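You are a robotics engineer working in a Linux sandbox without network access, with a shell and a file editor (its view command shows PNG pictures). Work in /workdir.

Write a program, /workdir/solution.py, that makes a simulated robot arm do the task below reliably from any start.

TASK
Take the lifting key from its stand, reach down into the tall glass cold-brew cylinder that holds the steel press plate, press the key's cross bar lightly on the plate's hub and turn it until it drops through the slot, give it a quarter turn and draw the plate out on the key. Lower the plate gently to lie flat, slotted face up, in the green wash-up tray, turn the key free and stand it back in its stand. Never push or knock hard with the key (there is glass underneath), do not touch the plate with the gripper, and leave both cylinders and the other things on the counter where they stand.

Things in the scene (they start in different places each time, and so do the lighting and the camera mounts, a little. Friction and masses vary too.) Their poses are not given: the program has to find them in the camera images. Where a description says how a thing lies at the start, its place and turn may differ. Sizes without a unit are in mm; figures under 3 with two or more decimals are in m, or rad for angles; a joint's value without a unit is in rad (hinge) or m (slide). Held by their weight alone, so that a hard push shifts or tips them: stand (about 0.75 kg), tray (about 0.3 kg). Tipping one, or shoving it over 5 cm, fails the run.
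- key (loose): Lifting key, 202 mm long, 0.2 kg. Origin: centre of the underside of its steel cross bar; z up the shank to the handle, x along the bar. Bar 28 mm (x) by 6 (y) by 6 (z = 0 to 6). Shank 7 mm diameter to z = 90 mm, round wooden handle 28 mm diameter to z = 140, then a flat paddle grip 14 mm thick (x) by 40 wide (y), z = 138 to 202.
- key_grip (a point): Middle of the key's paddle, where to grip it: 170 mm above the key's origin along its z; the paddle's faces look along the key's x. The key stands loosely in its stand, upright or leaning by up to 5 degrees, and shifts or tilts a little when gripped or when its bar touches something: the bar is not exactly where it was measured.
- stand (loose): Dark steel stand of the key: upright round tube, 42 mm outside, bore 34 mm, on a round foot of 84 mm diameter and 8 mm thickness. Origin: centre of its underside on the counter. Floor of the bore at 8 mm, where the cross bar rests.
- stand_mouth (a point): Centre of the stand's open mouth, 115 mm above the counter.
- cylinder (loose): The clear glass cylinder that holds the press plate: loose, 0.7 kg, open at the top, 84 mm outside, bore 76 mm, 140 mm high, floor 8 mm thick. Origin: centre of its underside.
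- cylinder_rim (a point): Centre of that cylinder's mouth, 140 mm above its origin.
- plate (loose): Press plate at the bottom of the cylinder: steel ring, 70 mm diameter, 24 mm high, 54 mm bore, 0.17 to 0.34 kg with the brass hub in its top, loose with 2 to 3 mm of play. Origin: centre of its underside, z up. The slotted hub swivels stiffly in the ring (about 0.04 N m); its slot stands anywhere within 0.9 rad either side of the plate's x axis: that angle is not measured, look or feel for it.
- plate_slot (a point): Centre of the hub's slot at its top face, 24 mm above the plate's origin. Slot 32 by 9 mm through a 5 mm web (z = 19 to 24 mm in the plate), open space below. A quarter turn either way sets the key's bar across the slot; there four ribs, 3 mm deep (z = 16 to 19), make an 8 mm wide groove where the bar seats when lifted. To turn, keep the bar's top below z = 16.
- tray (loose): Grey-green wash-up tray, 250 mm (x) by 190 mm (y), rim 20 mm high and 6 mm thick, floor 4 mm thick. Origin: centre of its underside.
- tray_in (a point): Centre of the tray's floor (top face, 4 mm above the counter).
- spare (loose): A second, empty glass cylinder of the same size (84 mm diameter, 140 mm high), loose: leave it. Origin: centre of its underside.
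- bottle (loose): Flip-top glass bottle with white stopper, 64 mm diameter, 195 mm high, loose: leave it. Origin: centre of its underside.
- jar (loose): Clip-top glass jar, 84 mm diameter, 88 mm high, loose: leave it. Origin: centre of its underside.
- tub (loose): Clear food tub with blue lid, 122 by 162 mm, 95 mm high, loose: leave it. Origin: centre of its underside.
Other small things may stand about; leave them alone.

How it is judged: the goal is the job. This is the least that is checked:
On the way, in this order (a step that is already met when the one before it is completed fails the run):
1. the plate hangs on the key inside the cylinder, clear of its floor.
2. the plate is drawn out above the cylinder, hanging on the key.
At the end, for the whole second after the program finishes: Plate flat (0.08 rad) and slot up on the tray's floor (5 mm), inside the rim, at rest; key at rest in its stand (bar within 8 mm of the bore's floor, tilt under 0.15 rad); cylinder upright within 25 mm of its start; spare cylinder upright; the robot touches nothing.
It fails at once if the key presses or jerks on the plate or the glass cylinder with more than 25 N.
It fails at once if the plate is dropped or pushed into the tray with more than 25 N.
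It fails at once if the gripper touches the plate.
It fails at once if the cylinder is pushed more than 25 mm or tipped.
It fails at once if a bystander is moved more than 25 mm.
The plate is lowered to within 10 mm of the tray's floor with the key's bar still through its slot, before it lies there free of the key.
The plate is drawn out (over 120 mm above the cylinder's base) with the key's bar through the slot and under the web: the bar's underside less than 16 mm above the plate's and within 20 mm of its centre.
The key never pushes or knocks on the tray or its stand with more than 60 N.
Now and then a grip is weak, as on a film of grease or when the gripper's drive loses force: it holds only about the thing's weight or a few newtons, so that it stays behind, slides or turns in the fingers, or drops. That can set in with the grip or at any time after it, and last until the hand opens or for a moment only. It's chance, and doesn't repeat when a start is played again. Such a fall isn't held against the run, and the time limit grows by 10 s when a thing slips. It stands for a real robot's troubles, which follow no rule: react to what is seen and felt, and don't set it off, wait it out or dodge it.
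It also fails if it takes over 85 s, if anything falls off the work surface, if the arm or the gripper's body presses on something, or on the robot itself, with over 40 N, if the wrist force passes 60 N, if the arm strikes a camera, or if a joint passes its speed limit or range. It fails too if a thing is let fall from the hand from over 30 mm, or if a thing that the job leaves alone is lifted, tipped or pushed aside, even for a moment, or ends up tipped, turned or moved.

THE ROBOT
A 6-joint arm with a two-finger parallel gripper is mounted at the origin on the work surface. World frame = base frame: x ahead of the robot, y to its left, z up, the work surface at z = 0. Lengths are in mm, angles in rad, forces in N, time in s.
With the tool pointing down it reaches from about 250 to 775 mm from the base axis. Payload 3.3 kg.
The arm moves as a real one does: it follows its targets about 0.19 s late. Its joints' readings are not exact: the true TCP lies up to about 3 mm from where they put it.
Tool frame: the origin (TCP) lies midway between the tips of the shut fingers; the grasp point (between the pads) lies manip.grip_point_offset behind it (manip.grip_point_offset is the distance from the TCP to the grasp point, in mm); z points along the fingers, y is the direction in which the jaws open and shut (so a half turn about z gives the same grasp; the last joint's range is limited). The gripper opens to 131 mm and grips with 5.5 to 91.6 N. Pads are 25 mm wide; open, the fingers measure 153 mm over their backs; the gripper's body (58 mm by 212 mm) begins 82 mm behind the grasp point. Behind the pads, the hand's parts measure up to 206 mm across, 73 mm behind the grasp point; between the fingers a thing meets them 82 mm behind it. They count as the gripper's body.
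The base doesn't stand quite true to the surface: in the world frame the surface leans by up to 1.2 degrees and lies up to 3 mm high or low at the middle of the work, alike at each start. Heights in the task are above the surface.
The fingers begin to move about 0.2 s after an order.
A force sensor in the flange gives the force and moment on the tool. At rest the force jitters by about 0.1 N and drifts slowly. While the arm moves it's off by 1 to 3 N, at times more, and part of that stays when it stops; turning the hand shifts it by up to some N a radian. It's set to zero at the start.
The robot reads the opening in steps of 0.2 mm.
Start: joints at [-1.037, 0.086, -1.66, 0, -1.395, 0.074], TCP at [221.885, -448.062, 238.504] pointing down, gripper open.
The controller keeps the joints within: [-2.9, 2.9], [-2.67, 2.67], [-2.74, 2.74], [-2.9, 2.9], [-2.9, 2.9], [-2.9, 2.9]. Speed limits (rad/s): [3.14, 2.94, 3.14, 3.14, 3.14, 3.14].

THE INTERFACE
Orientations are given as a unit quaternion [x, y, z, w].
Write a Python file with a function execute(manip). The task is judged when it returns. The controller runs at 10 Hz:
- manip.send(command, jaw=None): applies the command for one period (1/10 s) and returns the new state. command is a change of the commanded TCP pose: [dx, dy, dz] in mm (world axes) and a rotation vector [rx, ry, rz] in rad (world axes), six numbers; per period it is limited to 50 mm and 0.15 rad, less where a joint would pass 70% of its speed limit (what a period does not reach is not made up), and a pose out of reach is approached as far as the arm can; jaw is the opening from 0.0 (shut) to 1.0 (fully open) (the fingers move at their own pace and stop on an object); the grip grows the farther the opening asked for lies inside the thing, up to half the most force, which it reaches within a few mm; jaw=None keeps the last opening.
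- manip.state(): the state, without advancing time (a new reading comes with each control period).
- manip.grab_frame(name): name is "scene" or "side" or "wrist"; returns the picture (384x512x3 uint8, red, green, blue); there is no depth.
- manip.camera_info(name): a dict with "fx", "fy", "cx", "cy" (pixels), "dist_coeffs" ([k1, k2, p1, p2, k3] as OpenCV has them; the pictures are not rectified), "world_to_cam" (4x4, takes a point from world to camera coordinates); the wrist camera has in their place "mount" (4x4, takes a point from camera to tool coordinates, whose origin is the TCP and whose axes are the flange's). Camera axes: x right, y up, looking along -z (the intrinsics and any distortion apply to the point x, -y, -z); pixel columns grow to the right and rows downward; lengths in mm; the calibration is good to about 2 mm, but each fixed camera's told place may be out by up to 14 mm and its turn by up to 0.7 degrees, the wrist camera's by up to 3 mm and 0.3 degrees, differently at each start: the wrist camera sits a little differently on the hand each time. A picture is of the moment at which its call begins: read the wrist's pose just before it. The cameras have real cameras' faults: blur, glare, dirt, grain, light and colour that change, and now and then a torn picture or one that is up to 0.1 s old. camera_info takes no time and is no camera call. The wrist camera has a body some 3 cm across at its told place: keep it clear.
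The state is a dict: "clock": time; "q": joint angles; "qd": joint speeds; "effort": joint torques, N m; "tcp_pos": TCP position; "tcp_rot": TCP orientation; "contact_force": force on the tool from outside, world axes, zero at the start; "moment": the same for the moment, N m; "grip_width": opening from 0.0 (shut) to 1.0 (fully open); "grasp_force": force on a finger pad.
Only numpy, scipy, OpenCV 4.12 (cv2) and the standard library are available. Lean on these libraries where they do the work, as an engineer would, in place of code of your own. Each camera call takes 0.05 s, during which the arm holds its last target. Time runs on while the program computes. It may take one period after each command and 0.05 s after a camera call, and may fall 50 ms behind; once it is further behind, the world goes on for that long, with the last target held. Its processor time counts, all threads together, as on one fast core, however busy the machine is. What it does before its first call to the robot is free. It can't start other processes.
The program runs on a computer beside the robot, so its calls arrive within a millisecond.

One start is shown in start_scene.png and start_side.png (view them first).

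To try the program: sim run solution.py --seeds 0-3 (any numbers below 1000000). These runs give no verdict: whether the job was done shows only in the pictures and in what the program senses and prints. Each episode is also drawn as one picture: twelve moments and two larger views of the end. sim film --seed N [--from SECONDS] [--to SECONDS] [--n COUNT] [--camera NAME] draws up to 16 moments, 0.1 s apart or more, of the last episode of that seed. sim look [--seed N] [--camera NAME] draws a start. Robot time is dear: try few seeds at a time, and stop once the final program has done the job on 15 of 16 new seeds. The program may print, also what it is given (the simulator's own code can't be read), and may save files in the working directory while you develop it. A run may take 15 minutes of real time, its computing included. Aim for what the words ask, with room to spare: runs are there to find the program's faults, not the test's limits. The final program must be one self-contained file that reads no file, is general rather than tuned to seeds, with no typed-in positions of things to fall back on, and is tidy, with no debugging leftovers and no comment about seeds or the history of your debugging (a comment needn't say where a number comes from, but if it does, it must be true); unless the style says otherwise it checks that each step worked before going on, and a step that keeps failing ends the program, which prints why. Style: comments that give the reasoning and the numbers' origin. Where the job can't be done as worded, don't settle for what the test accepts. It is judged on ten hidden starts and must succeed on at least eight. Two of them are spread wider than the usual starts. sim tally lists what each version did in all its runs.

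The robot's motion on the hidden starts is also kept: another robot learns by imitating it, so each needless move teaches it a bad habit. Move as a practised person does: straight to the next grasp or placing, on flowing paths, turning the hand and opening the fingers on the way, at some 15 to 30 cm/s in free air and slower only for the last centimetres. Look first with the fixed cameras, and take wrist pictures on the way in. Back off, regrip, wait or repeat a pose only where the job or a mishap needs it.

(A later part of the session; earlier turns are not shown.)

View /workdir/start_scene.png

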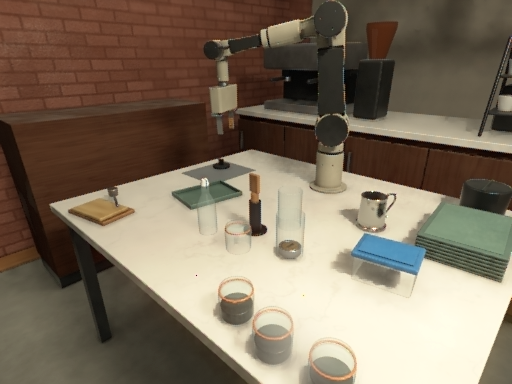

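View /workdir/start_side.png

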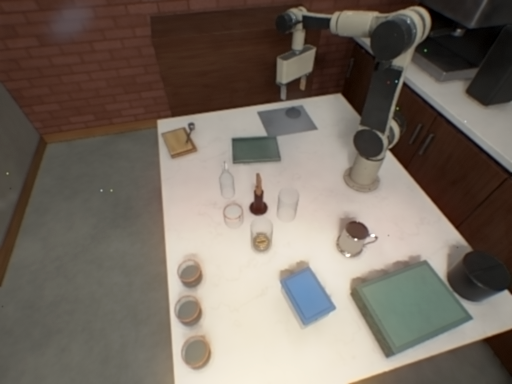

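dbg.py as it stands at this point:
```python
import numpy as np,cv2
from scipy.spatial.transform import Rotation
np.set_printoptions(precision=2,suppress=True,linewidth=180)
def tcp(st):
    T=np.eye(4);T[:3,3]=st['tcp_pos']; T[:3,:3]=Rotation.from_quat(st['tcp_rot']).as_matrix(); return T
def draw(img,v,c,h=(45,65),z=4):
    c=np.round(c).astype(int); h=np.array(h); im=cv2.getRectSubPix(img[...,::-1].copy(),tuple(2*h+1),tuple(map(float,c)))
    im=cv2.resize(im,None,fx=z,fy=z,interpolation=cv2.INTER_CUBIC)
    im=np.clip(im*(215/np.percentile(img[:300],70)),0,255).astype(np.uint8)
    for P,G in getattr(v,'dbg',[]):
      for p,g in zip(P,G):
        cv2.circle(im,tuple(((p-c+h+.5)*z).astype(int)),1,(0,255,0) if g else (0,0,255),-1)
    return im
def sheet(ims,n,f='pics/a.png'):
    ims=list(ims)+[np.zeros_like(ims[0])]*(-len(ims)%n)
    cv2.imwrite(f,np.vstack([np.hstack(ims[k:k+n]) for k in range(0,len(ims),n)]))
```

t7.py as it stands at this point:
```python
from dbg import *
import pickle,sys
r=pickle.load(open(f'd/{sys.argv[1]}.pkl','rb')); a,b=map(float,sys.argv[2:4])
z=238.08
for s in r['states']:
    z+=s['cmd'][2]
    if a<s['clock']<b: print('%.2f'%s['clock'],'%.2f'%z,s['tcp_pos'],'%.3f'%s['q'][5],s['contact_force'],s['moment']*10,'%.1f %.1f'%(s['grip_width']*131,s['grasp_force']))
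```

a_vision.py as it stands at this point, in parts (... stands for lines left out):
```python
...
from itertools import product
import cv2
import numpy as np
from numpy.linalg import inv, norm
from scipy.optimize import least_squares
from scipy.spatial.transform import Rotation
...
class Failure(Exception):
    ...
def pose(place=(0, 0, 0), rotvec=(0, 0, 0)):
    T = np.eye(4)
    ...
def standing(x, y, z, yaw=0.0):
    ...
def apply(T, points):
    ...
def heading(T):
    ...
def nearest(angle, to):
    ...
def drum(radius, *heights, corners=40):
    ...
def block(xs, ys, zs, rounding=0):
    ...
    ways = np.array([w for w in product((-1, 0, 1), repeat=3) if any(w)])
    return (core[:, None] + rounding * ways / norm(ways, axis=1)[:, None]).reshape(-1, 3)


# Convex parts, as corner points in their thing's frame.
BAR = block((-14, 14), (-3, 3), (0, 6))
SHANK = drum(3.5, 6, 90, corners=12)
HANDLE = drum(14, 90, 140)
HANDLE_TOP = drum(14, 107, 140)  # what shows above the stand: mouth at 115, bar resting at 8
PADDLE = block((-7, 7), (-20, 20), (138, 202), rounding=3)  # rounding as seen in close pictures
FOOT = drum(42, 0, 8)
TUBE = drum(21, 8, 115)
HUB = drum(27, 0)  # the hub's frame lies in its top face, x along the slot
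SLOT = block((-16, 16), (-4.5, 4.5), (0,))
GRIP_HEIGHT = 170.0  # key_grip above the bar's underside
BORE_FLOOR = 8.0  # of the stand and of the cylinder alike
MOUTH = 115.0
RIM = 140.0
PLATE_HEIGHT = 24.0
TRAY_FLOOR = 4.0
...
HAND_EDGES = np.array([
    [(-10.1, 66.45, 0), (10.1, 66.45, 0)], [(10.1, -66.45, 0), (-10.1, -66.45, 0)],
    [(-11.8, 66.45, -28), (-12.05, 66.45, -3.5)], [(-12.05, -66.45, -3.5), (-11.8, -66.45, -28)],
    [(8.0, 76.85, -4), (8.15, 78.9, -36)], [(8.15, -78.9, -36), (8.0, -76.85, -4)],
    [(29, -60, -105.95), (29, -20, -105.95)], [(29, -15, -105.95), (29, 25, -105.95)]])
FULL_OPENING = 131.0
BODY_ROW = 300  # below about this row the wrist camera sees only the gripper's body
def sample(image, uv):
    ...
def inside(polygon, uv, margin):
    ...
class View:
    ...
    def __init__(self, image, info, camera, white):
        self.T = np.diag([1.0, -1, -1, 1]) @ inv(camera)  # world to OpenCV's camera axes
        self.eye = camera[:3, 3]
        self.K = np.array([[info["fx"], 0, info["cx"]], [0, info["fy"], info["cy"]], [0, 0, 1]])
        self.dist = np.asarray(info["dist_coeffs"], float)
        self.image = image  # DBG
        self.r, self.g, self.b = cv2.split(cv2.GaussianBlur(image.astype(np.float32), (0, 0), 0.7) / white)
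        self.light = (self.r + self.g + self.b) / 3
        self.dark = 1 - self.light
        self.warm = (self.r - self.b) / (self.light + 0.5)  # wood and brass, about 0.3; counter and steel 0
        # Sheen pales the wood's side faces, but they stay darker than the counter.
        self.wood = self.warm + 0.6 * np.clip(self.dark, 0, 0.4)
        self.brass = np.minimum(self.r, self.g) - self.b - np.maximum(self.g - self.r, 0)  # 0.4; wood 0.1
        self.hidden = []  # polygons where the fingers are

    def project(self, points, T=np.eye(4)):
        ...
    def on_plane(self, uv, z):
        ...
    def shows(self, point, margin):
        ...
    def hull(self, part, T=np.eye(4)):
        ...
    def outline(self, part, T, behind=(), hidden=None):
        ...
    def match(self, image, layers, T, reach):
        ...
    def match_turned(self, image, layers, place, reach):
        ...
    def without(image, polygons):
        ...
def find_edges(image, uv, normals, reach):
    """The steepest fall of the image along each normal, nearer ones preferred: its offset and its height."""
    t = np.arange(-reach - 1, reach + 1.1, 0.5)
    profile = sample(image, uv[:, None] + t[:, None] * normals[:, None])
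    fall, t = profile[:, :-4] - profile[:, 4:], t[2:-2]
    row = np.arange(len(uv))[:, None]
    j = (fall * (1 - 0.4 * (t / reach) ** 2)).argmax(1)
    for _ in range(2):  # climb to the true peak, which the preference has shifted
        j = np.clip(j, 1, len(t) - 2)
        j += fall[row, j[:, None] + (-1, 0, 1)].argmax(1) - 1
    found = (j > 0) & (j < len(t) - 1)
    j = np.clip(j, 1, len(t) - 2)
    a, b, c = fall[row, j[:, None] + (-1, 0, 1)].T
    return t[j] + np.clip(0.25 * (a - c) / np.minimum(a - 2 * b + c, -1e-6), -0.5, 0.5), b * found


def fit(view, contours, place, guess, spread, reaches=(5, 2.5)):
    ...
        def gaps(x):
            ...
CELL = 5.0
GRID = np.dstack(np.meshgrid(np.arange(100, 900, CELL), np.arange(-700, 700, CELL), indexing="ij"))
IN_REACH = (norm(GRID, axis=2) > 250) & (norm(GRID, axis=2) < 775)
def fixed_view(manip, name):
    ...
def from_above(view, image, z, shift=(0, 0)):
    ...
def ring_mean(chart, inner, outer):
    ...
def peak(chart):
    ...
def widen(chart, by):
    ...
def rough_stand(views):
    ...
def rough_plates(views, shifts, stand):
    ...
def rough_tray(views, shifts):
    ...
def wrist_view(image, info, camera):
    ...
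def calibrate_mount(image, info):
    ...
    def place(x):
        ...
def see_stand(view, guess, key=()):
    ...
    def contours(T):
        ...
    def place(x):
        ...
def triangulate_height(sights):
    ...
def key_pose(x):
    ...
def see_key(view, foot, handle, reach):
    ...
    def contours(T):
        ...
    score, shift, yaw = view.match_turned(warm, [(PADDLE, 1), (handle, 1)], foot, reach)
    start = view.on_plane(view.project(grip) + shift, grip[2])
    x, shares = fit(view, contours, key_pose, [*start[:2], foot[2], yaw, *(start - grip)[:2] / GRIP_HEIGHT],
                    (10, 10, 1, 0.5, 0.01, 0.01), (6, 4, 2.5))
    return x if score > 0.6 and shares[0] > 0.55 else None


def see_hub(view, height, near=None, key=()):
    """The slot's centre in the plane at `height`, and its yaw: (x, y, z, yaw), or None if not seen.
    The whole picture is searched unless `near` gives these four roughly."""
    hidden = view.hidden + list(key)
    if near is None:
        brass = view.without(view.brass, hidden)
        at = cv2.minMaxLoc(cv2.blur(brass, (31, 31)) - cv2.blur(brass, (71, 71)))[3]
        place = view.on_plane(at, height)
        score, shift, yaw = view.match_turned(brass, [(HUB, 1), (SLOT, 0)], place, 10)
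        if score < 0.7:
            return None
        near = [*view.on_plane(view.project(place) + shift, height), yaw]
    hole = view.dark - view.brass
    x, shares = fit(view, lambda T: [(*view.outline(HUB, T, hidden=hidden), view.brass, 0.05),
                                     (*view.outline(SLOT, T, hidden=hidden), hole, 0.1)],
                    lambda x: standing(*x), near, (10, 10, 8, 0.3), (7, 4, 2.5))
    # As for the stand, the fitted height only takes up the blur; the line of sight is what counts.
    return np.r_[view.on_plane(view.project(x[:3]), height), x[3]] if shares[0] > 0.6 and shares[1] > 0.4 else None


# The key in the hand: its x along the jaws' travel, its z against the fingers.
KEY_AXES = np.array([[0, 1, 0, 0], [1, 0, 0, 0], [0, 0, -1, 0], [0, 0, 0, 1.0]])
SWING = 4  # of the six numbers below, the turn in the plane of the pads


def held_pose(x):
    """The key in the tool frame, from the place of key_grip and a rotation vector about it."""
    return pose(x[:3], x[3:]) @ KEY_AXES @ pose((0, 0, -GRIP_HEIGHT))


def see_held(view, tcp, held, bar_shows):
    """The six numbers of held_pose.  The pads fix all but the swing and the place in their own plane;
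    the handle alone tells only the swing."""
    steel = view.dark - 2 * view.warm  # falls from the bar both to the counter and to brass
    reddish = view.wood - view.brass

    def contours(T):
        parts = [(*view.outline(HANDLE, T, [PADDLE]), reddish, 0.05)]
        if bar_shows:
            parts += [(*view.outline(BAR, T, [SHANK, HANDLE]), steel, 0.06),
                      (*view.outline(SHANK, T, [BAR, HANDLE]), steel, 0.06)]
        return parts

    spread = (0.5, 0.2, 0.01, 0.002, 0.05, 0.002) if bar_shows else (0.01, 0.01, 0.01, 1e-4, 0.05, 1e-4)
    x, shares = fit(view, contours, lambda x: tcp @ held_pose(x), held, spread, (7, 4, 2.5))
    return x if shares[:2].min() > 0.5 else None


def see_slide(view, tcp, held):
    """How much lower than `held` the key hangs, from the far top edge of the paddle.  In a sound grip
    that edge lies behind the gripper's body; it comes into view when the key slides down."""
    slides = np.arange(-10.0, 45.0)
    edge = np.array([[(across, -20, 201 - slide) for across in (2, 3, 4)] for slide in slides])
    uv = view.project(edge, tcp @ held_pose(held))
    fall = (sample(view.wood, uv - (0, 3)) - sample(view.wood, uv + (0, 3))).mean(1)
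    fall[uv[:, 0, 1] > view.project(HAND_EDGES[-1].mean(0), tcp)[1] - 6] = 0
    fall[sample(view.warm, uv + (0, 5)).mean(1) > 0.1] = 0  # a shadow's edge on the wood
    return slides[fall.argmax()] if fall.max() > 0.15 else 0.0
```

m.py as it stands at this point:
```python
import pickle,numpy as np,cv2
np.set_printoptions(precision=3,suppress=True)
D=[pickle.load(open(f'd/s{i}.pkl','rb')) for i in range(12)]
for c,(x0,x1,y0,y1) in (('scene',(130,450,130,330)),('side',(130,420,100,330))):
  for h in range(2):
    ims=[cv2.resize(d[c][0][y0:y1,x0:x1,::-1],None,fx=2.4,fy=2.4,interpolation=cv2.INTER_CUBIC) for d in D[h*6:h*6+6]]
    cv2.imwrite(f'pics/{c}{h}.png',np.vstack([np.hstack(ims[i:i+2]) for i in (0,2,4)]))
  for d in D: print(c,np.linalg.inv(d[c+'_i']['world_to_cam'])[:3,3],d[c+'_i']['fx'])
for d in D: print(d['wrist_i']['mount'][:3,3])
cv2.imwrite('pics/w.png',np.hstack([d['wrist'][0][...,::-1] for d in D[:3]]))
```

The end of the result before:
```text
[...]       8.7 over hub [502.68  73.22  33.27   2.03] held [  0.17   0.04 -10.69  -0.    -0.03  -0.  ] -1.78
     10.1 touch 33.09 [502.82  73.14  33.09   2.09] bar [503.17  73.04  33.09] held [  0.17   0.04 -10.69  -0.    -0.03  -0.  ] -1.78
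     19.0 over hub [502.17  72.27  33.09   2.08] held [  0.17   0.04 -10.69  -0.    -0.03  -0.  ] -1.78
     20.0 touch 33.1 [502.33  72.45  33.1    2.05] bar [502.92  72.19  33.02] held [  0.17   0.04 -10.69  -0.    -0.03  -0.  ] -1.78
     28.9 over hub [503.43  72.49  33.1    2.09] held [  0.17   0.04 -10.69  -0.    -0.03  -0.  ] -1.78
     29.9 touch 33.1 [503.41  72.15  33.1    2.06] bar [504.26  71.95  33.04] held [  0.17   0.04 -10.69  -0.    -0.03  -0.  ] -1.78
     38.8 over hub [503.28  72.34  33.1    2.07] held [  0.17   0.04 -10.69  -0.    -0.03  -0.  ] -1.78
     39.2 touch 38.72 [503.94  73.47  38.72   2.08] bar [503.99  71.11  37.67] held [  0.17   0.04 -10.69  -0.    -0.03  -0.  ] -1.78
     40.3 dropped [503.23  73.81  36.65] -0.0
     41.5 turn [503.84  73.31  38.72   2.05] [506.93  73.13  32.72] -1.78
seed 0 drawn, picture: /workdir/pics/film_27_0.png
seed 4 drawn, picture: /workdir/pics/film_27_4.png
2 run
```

```bash
cd /workdir; cat > v.py <<'E'
from dbg import *
import pickle,sys,types
r=pickle.load(open(f'd/{sys.argv[1]}.pkl','rb')); ts=eval(sys.argv[2])
W=[f for f in r['frames'] if f[0]=='wrist'][1:]; T=np.array([n[0] for n in r['notes']]); ims=[]
full=len(sys.argv)>3
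for t in ts:
    k=np.argmin(abs(T-t)); v=types.SimpleNamespace(dbg=r['notes'][k][1])
    im=draw(W[k][2],v,(256,160),(255,159),1) if full else draw(W[k][2],v,(280,205),(45,75),4)
    cv2.putText(im,'%.1f'%T[k],(5,20),0,.7,(255,0,0),2); ims.append(im)
sheet(ims,4 if full else 5)
E
python3 v.py h4 "[5.8,6.3,6.6,6.9,7.2,7.5,7.8,8.1,8.4,8.7,10.1,17.5,18.5,19,20]"; python3 t7.py h4 8.6 13.5
```

View /workdir/pics/a.png

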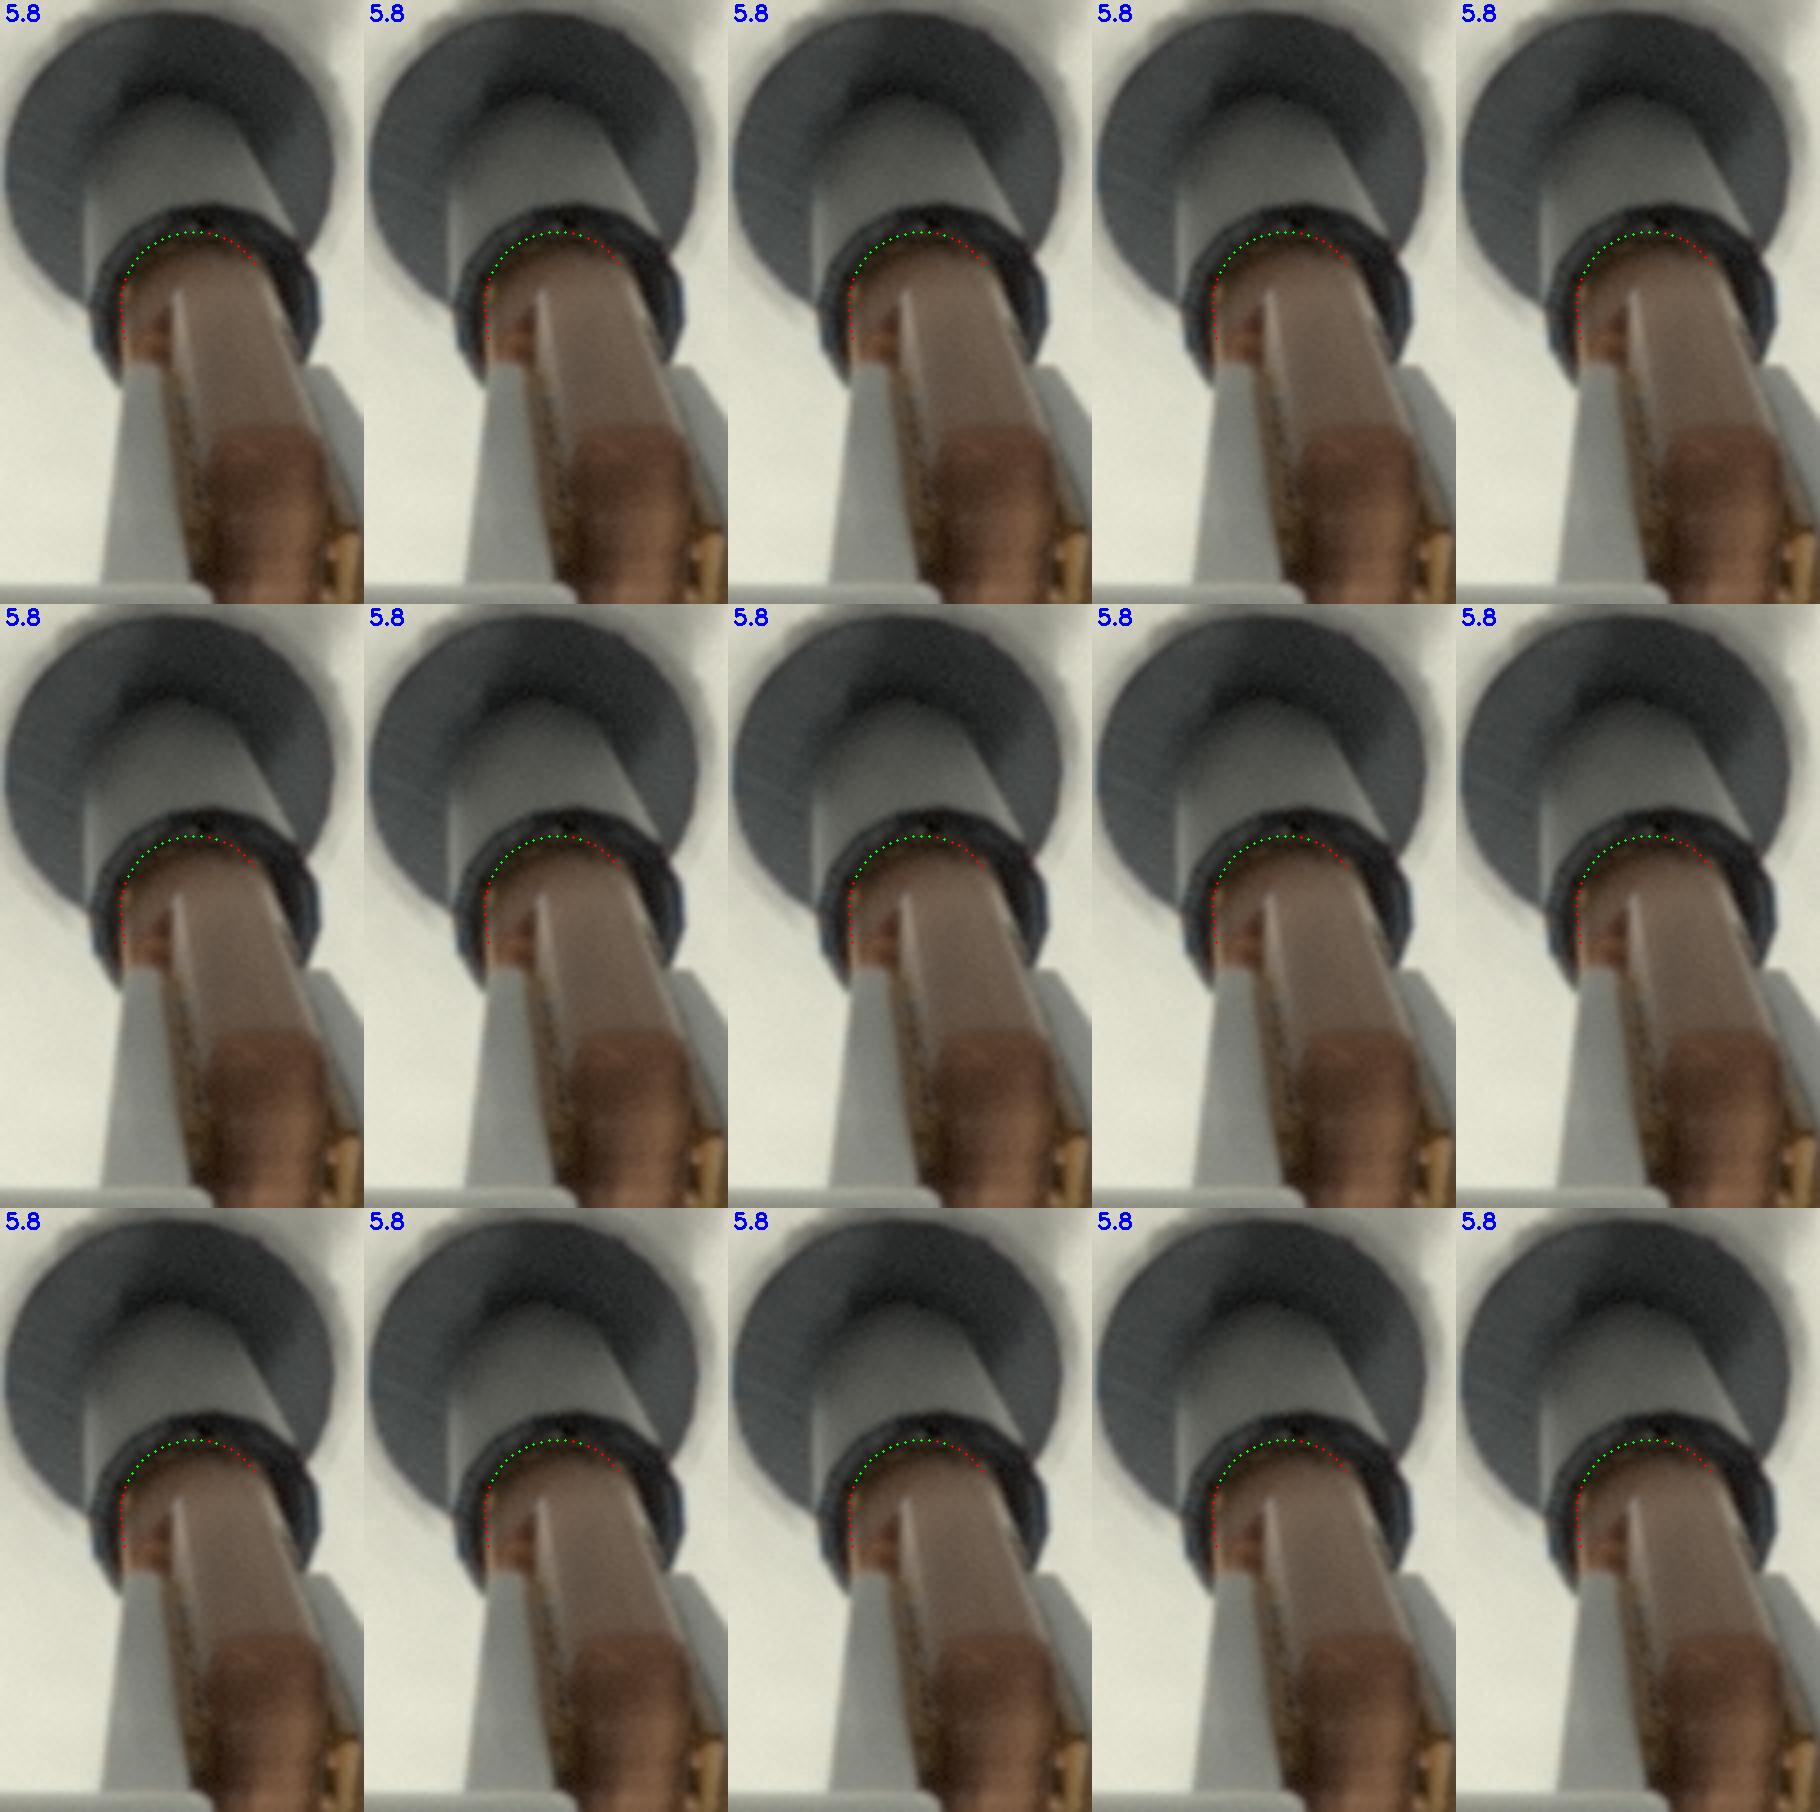

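```bash
cd /workdir; python3 v.py h0 "[5.2,5.5,5.8,6.1,6.3,6.6,6.9,7.1,7.3,7.5,8.6,20.5,21,21.5,23.4]"; python3 t7.py h0 7.3 14
```

View /workdir/pics/a.png

```text
7.32 200.52 [495.68 116.03 227.04] -0.064 [-8.24 -4.6  -2.83] [-1.93  3.97  0.87] 13.8 45.8
7.47 196.42 [496.03 115.35 209.95] -0.056 [-8.18 -4.56 -2.87] [-2.06  3.2   0.77] 13.8 45.8
7.62 194.79 [496.05 115.04 201.  ] -0.053 [-8.01 -4.56 -2.66] [-1.8   3.41  0.73] 13.8 45.8
7.72 193.99 [496.16 114.93 198.11] -0.051 [-7.78 -4.35 -2.58] [-1.78  3.51  0.75] 13.8 45.8
7.82 193.19 [496.17 114.86 196.28] -0.050 [-7.87 -4.34 -2.29] [-1.97  3.43  0.9 ] 13.8 45.8
7.92 192.39 [496.13 114.81 194.96] -0.050 [-7.97 -3.95 -1.98] [-1.76  3.39  0.76] 13.8 45.8
8.02 191.59 [496.1  114.77 193.87] -0.050 [-8.09 -4.97 -1.91] [-1.89  3.46  0.87] 13.8 45.8
8.12 190.79 [496.05 114.74 192.9 ] -0.049 [-8.1  -4.46 -1.96] [-1.87  3.24  0.82] 13.8 45.8
8.22 189.99 [496.02 114.72 191.99] -0.049 [-8.31 -4.68 -1.79] [-1.75  3.47  0.79] 13.8 45.8
8.32 189.19 [496.01 114.71 191.13] -0.049 [-8.27 -4.67 -1.68] [-1.82  3.67  0.97] 13.8 45.8
8.42 188.39 [496.12 114.7  190.51] -0.049 [-8.89 -4.66  4.1 ] [-1.46  4.29  0.78] 13.8 45.8
8.52 190.12 [496.55 114.78 190.44] -0.049 [-8.75 -4.45  4.54] [-0.84  4.16  0.93] 13.8 45.8
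8.67 190.12 [496.55 114.78 190.43] -0.048 [-8.71 -4.65  4.72] [-0.76  3.87  0.76] 13.8 45.8
8.77 190.29 [496.56 114.78 190.43] -0.040 [-7.98 -4.31  4.34] [-0.61  3.36  1.12] 13.8 45.8
8.87 190.44 [496.63 114.56 190.45] -0.016 [-8.61 -3.7   2.39] [0.66 3.25 0.86] 13.8 45.8
8.97 190.50 [496.79 114.08 190.5 ] 0.030 [-8.59 -4.53  1.09] [0.23 2.88 0.9 ] 13.8 45.8
9.07 190.50 [496.86 113.49 190.48] 0.094 [-8.45 -3.93  1.19] [0.17 2.88 0.89] 13.8 45.8
9.17 190.51 [496.87 113.36 190.48] 0.165 [-7.3  -2.9   0.08] [0.03 2.37 0.63] 13.8 45.8
9.27 190.46 [496.88 113.3  190.5 ] 0.228 [-6.84 -2.53 -0.07] [-0.09  2.36  0.74] 13.8 45.8
9.37 190.41 [496.88 113.29 190.52] 0.272 [-6.56 -2.29 -1.27] [-0.2   2.24  0.62] 13.8 45.8
9.47 189.91 [496.87 113.36 190.54] 0.296 [-6.9  -2.96 -1.39] [-0.97  2.22  0.56] 13.8 45.8
9.57 189.41 [496.74 113.64 190.49] 0.306 [-6.81 -2.91 -0.63] [-1.6   2.08  0.65] 13.8 45.8
9.67 189.34 [496.6  113.87 190.42] 0.311 [-7.36 -3.45  0.94] [-2.58  2.32  0.55] 13.8 45.8
9.77 189.33 [496.51 114.06 190.38] 0.312 [-7.38 -3.44  2.02] [-3.48  2.29  0.58] 13.8 45.8
9.87 189.38 [496.47 114.18 190.28] 0.313 [-7.37 -3.61  4.45] [-3.73  2.84  0.39] 13.8 45.8
9.97 189.53 [496.43 114.25 190.19] 0.313 [-7.56 -3.9   4.51] [-3.95  2.96  0.4 ] 13.8 45.8
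10.07 189.69 [496.43 114.28 190.18] 0.313 [-7.35 -4.05  5.08] [-4.41  2.95  0.51] 13.8 45.8
10.17 189.87 [496.42 114.29 190.18] 0.313 [-7.58 -3.68  4.78] [-4.21  2.93  0.47] 13.8 45.8
10.27 190.04 [496.06 114.19 189.89] 0.303 [-7.54 -3.43  4.37] [-2.85  3.13  0.39] 13.8 45.8
10.37 190.19 [495.89 114.13 189.59] 0.288 [-7.56 -3.33  4.71] [-2.11  2.94  0.36] 13.8 45.8
10.47 190.35 [495.78 114.11 189.56] 0.272 [-6.78 -2.41  3.79] [-1.61  2.36  0.39] 13.8 45.8
10.57 190.47 [495.63 114.2  189.52] 0.258 [-7.34 -3.53  3.47] [-2.64  2.45  0.5 ] 13.8 45.8
10.67 190.58 [495.38 114.48 189.47] 0.246 [-6.74 -3.97  3.79] [-4.39  2.25  0.38] 13.8 45.8
10.77 190.71 [495.25 114.67 189.43] 0.239 [-7.49 -3.89  3.95] [-4.64  2.24  0.53] 13.8 45.8
10.87 190.84 [495.13 114.83 189.44] 0.236 [-7.21 -3.82  2.  ] [-4.    2.28  0.48] 13.8 45.8
10.97 190.88 [494.99 115.3  189.9 ] 0.236 [-7.12 -2.72 -2.38] [-0.8   2.89  0.51] 13.8 45.8
11.07 190.38 [494.74 115.24 190.4 ] 0.241 [-7.1  -2.91 -2.7 ] [-1.12  3.22  0.49] 13.8 45.8
11.17 189.88 [494.44 115.15 190.57] 0.245 [-7.75 -3.09 -2.76] [-1.21  3.29  0.39] 13.8 45.8
11.27 189.38 [494.1  115.04 190.38] 0.247 [-7.57 -3.06 -2.71] [-1.1   3.36  0.52] 13.8 45.8
11.37 188.88 [493.73 114.92 190.01] 0.248 [-7.8  -3.1  -2.68] [-1.23  3.21  0.6 ] 13.8 45.8
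11.47 188.38 [493.39 114.82 189.66] 0.248 [-7.59 -2.99 -2.96] [-1.01  2.86  0.76] 13.8 45.8
11.57 187.88 [493.39 114.81 189.5 ] 0.248 [-7.83 -2.78  0.45] [-1.38  4.22  0.43] 13.8 45.8
11.67 187.85 [494.03 115.   189.47] 0.260 [-7.76 -3.38  1.49] [-1.88  3.98  0.71] 13.8 45.8
11.77 187.87 [494.37 114.62 189.52] 0.310 [-7.15 -2.63  0.09] [0.29 2.62 0.68] 13.8 45.8
11.87 187.83 [494.6  114.1  189.27] 0.353 [-7.76 -1.64  4.35] [2.01 3.   0.63] 13.8 45.8
11.97 187.98 [495.13 113.87 189.24] 0.378 [-6.94 -1.2   3.51] [1.95 3.48 0.57] 13.8 45.8
12.07 188.09 [495.65 114.   189.11] 0.390 [-6.61 -1.95  4.31] [0.93 2.78 0.66] 13.8 45.8
12.17 188.24 [495.62 114.55 188.96] 0.394 [-7.16 -2.42  3.82] [-1.86  2.88  0.59] 13.8 45.8
12.27 188.36 [495.64 115.06 188.97] 0.392 [-7.39 -3.07  2.25] [-3.97  3.28  0.41] 13.8 45.8
12.37 188.42 [495.6  115.26 188.96] 0.383 [-7.26 -2.56  2.37] [-3.07  3.06  0.27] 13.8 45.8
12.47 188.48 [495.7  115.29 188.91] 0.369 [-7.37 -2.21  4.76] [-2.76  3.05  0.32] 13.8 45.8
12.57 188.64 [495.15 115.13 188.41] 0.352 [-6.91 -1.66  4.  ] [-1.11  2.61  0.56] 13.8 45.8
12.67 188.78 [494.4  114.9  188.34] 0.332 [-7.29 -2.42  1.06] [-0.46  2.4   0.62] 13.8 45.8
12.77 188.78 [494.13 114.5  188.38] 0.310 [-6.94 -2.04 -0.25] [0.05 2.68 0.58] 13.8 45.8
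12.87 188.78 [494.29 113.6  188.34] 0.291 [-7.39 -2.05  1.98] [1.64 3.3  0.55] 13.8 45.8
12.97 187.78 [494.47 112.75 188.32] 0.280 [-7.22 -2.16  3.4 ] [2.07 3.25 0.72] 13.8 45.8
13.07 186.78 [494.62 112.3  188.31] 0.275 [-7.2  -1.57  3.59] [2.4  4.07 0.7 ] 13.8 45.8
13.17 185.78 [495.29 112.21 188.31] 0.273 [-7.74 -1.85  1.95] [1.06 4.16 0.57] 13.8 45.8
13.27 184.78 [495.99 112.26 188.34] 0.272 [-7.94 -2.35  0.51] [0.27 4.13 0.58] 13.8 45.8
13.37 183.78 [496.5  112.33 188.11] 0.272 [-8.   -2.44  4.73] [-0.23  3.34  0.63] 13.8 45.8
13.47 182.78 [496.52 112.31 187.41] 0.272 [-8.21 -2.12  4.66] [-0.15  3.44  0.76] 13.8 45.8
13.57 181.78 [496.37 112.25 186.42] 0.272 [-9.15 -1.96 16.29] [0.38 4.43 0.74] 13.8 45.8
13.67 186.03 [496.57 112.32 186.39] 0.272 [-9.14 -2.35 18.06] [-0.55  7.1   0.78] 13.8 45.8
13.77 186.55 [496.57 112.32 186.39] 0.272 [-9.41 -2.35 18.29] [-0.36  7.34  0.48] 13.8 45.8
13.87 187.09 [496.58 112.32 186.4 ] 0.272 [-9.39 -2.5  18.26] [-0.51  7.11  0.62] 13.8 45.8
13.97 187.62 [496.47 112.28 186.41] 0.272 [-9.13 -2.35 17.02] [0.05 5.51 0.64] 13.8 45.8
```

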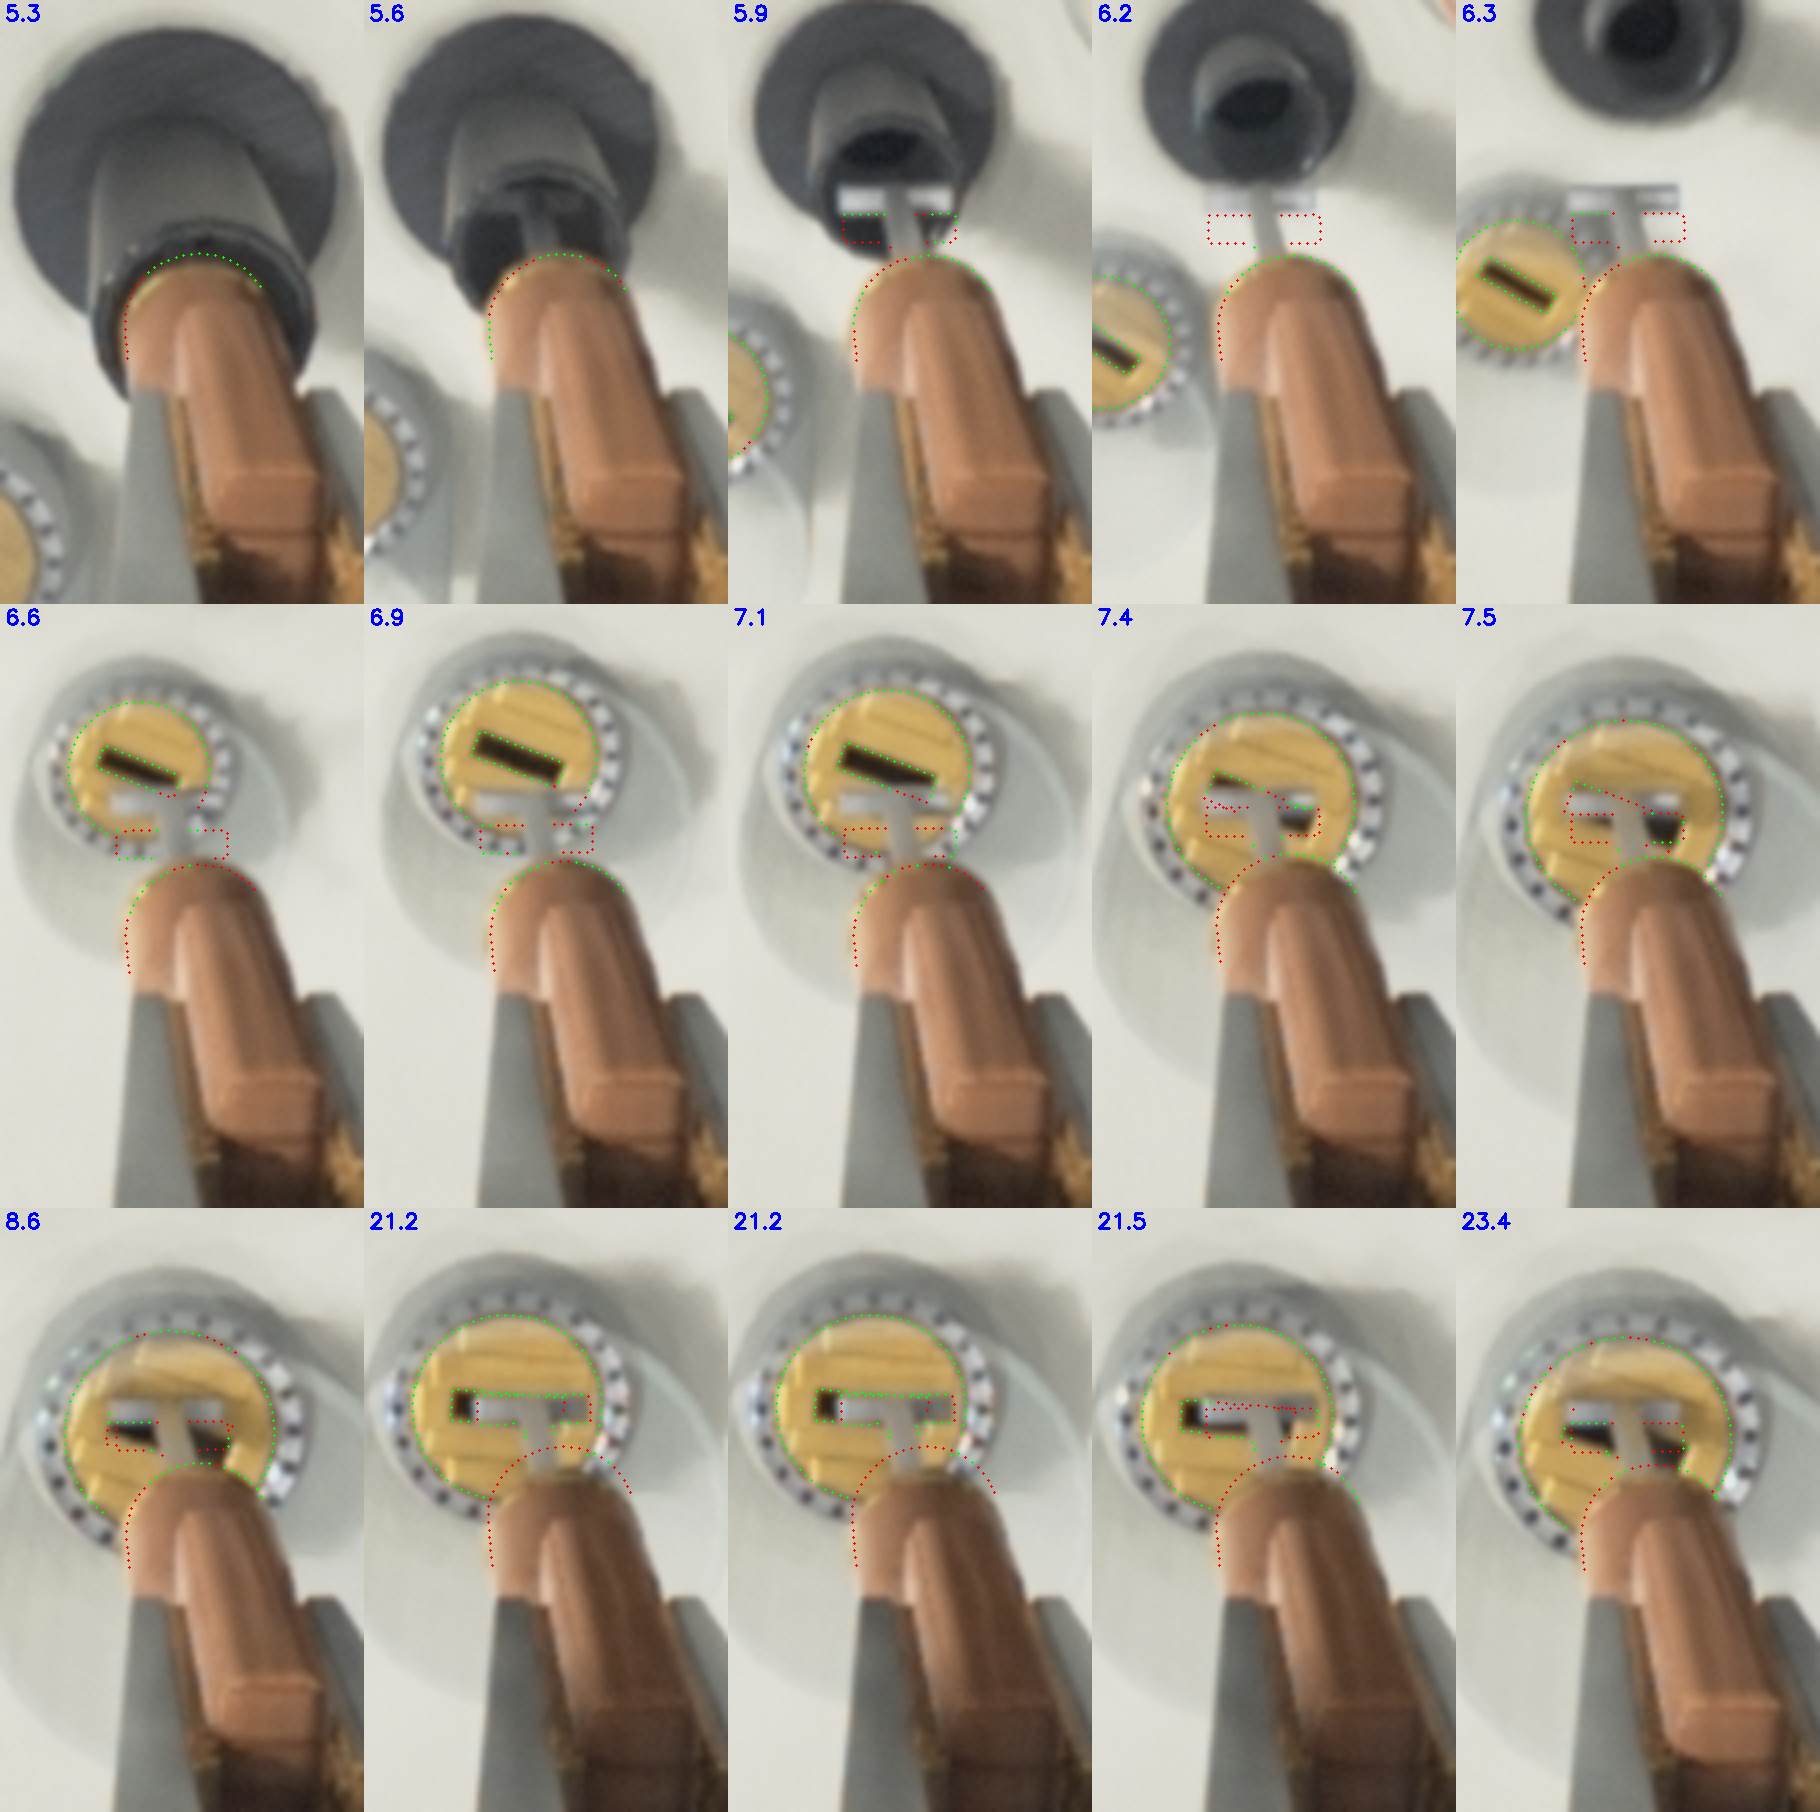

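```bash
cd /workdir; python3 - <<'E'
s=open('a_vision.py').read()
a=s.index('def see_held'); b=s.index('def see_slide')
s=s[:a]+'''def see_bar(view, tcp, held):
    """The six numbers of held_pose that put the bar where it is seen.  The pads leave it free only to swing.
    Bright steel is lighter or darker than what lies behind it, so any change of colour counts as an edge."""
    def contours(T):
        return [(*view.outline(BAR, T, [SHANK, HANDLE]), view.colour, 0.08),
                (*view.outline(SHANK, T, [BAR, HANDLE]), view.colour, 0.08)]

    def place(x):
        return tcp @ held_pose(np.r_[held[:3], x, held[5]])

    points, normals = view.outline(BAR, place(held[3:5]), [SHANK])
    swings = held[SWING] + np.arange(-0.1, 0.1, 0.004)  # 17 mm either way, in steps of 0.7 pixels
    uv = np.array([view.project(points, place((held[3], swing))) for swing in swings])
    edge = np.minimum(norm(sample(view.colour, uv - normals) - sample(view.colour, uv + normals), axis=2), 0.2)
    # Both long sides and the ends must show, which a single edge in the background cannot imitate.
    sides = [normals[:, 1] < -0.7, normals[:, 1] > 0.7, abs(normals[:, 0]) > 0.7]
    score = np.prod([edge[:, side].mean(1) for side in sides], axis=0)
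    x, shares = fit(view, contours, place, (held[3], swings[score.argmax()]), (0.01, 0.02), (2.5, 2))
    return np.r_[held[:3], x, held[5]] if shares[0] > 0.65 else None


'''+s[b:]
s=s.replace('''        self.r, self.g, self.b = cv2.split(cv2.GaussianBlur(image.astype(np.float32), (0, 0), 0.7) / white)
''','''        self.colour = cv2.GaussianBlur(image.astype(np.float32), (0, 0), 0.7) / white
        self.r, self.g, self.b = cv2.split(self.colour)
''')
s=s.replace('''t[2:-2]
    row''','''t[2:-2]
    if fall.ndim == 3:
        fall = norm(fall, axis=2)
    row''').replace('''its offset and its height."""''','''its offset and its height.
    In a colour image, the steepest change."""''')
s=s.replace('''HANDLE = drum(14, 90, 140)
''','''HANDLE = np.vstack([drum(11, 90), drum(14, 104, 140)])  # its foot is rounded in the pictures
''')
s=s.replace('''def see_hub(view, height, near=None, key=()):''','''def see_hub(view, height, near=None, key=(), slot_shows=True):''')
a=s.index('    hole = view.dark'); b=s.index('# The key in the hand: its x')
s=s[:a]+'''    hole = view.dark - 2 * view.brass

    def contours(T):
        parts = [(*view.outline(HUB, T, hidden=hidden), view.brass, 0.05)]
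        return parts + [(*view.outline(SLOT, T, hidden=hidden), hole, 0.15)] if slot_shows else parts

    x, shares = fit(view, contours, lambda x: standing(*x), near, (10, 10, 8, 0.3 if slot_shows else 1e-3), (7, 4, 2.5))
    # As for the stand, the fitted height only takes up the blur; the line of sight is what counts.
    return np.r_[view.on_plane(view.project(x[:3]), height), x[3]] if shares.min() > 0.5 else None


'''+s[b:]
open('a_vision.py','w').write(s)
E
cat > t9.py <<'E'
from a_vision import *
from dbg import *
import pickle,time
ims=[]
for f,i,t0,t1 in (('h0',0,5.8,8.7),('g0',0,9.8,18.2),('g5',5,10,19)):
    d=pickle.load(open(f'd/s{i}.pkl','rb'));mt=calibrate_mount(d['wrist'][1],d['wrist_i'])
    r=pickle.load(open(f'd/{f}.pkl','rb')); o=[]
    for k,(n,s,im) in enumerate(r['frames']):
        if n!='wrist' or not t0<s['clock']<t1: continue
        v=wrist_view(im,d['wrist_i'],tcp(s)@mt); t=time.time()
        h=see_bar(v,tcp(s),np.array([0,0,-11,0,0,0.])); t=time.time()-t
        o.append('%.1f:'%s['clock']+('-' if h is None else str(held_pose(h)[:2,3].round(1))))
        if k%3==0: ims.append(draw(im,v,(272,190),(30,25),4))
    print(f,*o,t)
sheet(ims,7)
E
python3 t9.py
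```

View /workdir/pics/a.png

```text
h0 5.8:[ 0.9 -1.1] 6.0:- 6.1:[ 1.3 -0.9] 6.3:[ 1.6 -1.3] 6.4:- 6.6:- 6.7:- 6.9:- 7.0:[-6.  -0.7] 7.2:[ 2.  -1.3] 7.3:[ 1.7 -1. ] 7.5:- 8.5:[-0.8 -1.2] 0.012949228286743164
g0 9.9:[-3.2 -0.6] 10.1:[-2.9 -0.6] 10.2:[-2.7 -0.6] 10.7:[-2.7 -0.5] 10.8:[-2.7 -0.5] 11.0:[-2.6 -0.6] 11.2:[-2.3 -0.7] 11.3:[-2.3 -0.7] 11.4:[-2.  -0.4] 11.6:- 11.8:[-2.4 -0.5] 12.2:[-2.3 -0.5] 12.3:[-2.3 -0.6] 12.5:[-2.4 -0.5] 12.7:[-2.5 -0.4] 12.8:[-2.6 -0.2] 13.3:[-2.9 -0.3] 13.5:[-2.8 -0.3] 13.7:[-2.8 -0.3] 13.8:- 13.9:[ 3.2 -1.1] 14.1:- 14.2:[-1.7 -0.8] 14.4:[-3.2 -0.5] 14.6:- 14.7:[-2.4 -1.1] 14.8:[-2.2 -0.9] 15.3:[-2.3 -0.8] 18.1:[-2.9 -0.7] 0.017812252044677734
g5 10.1:[-3.2  0. ] 10.2:[-3.5  0.1] 10.4:[-3.4  0.2] 10.8:[-3.4  0.1] 11.0:[-3.4  0. ] 11.2:[-3.4  0. ] 11.3:[-3.4 -0.1] 11.4:[-3.2  0.2] 11.6:- 11.8:- 11.9:- 12.3:- 12.5:- 12.7:[-4.9  0.1] 12.8:[-4.9  0.1] 12.9:[-3.9 -0.1] 13.1:[-3.8 -0. ] 13.2:[-3.8  0. ] 13.4:[-3.7 -0. ] 13.6:[-3.6  0. ] 13.7:[-3.6 -0. ] 13.8:[-3.6 -0.1] 14.0:[-3.6 -0.1] 14.6:[-3.8 -0.2] 14.7:[-3.7 -0.2] 14.8:[-3.7 -0.2] 15.0:[-3.6 -0.2] 15.2:[-3.7 -0.2] 15.3:[-3.6 -0.2] 15.4:[-4.2 -0.3] 15.6:- 15.8:[-3.5 -0.1] 15.9:[-3.5  0.4] 16.1:[-3.7  0.3] 16.5:[-4.   0.3] 18.9:[-4.  -0.3] 0.016145944595336914
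```

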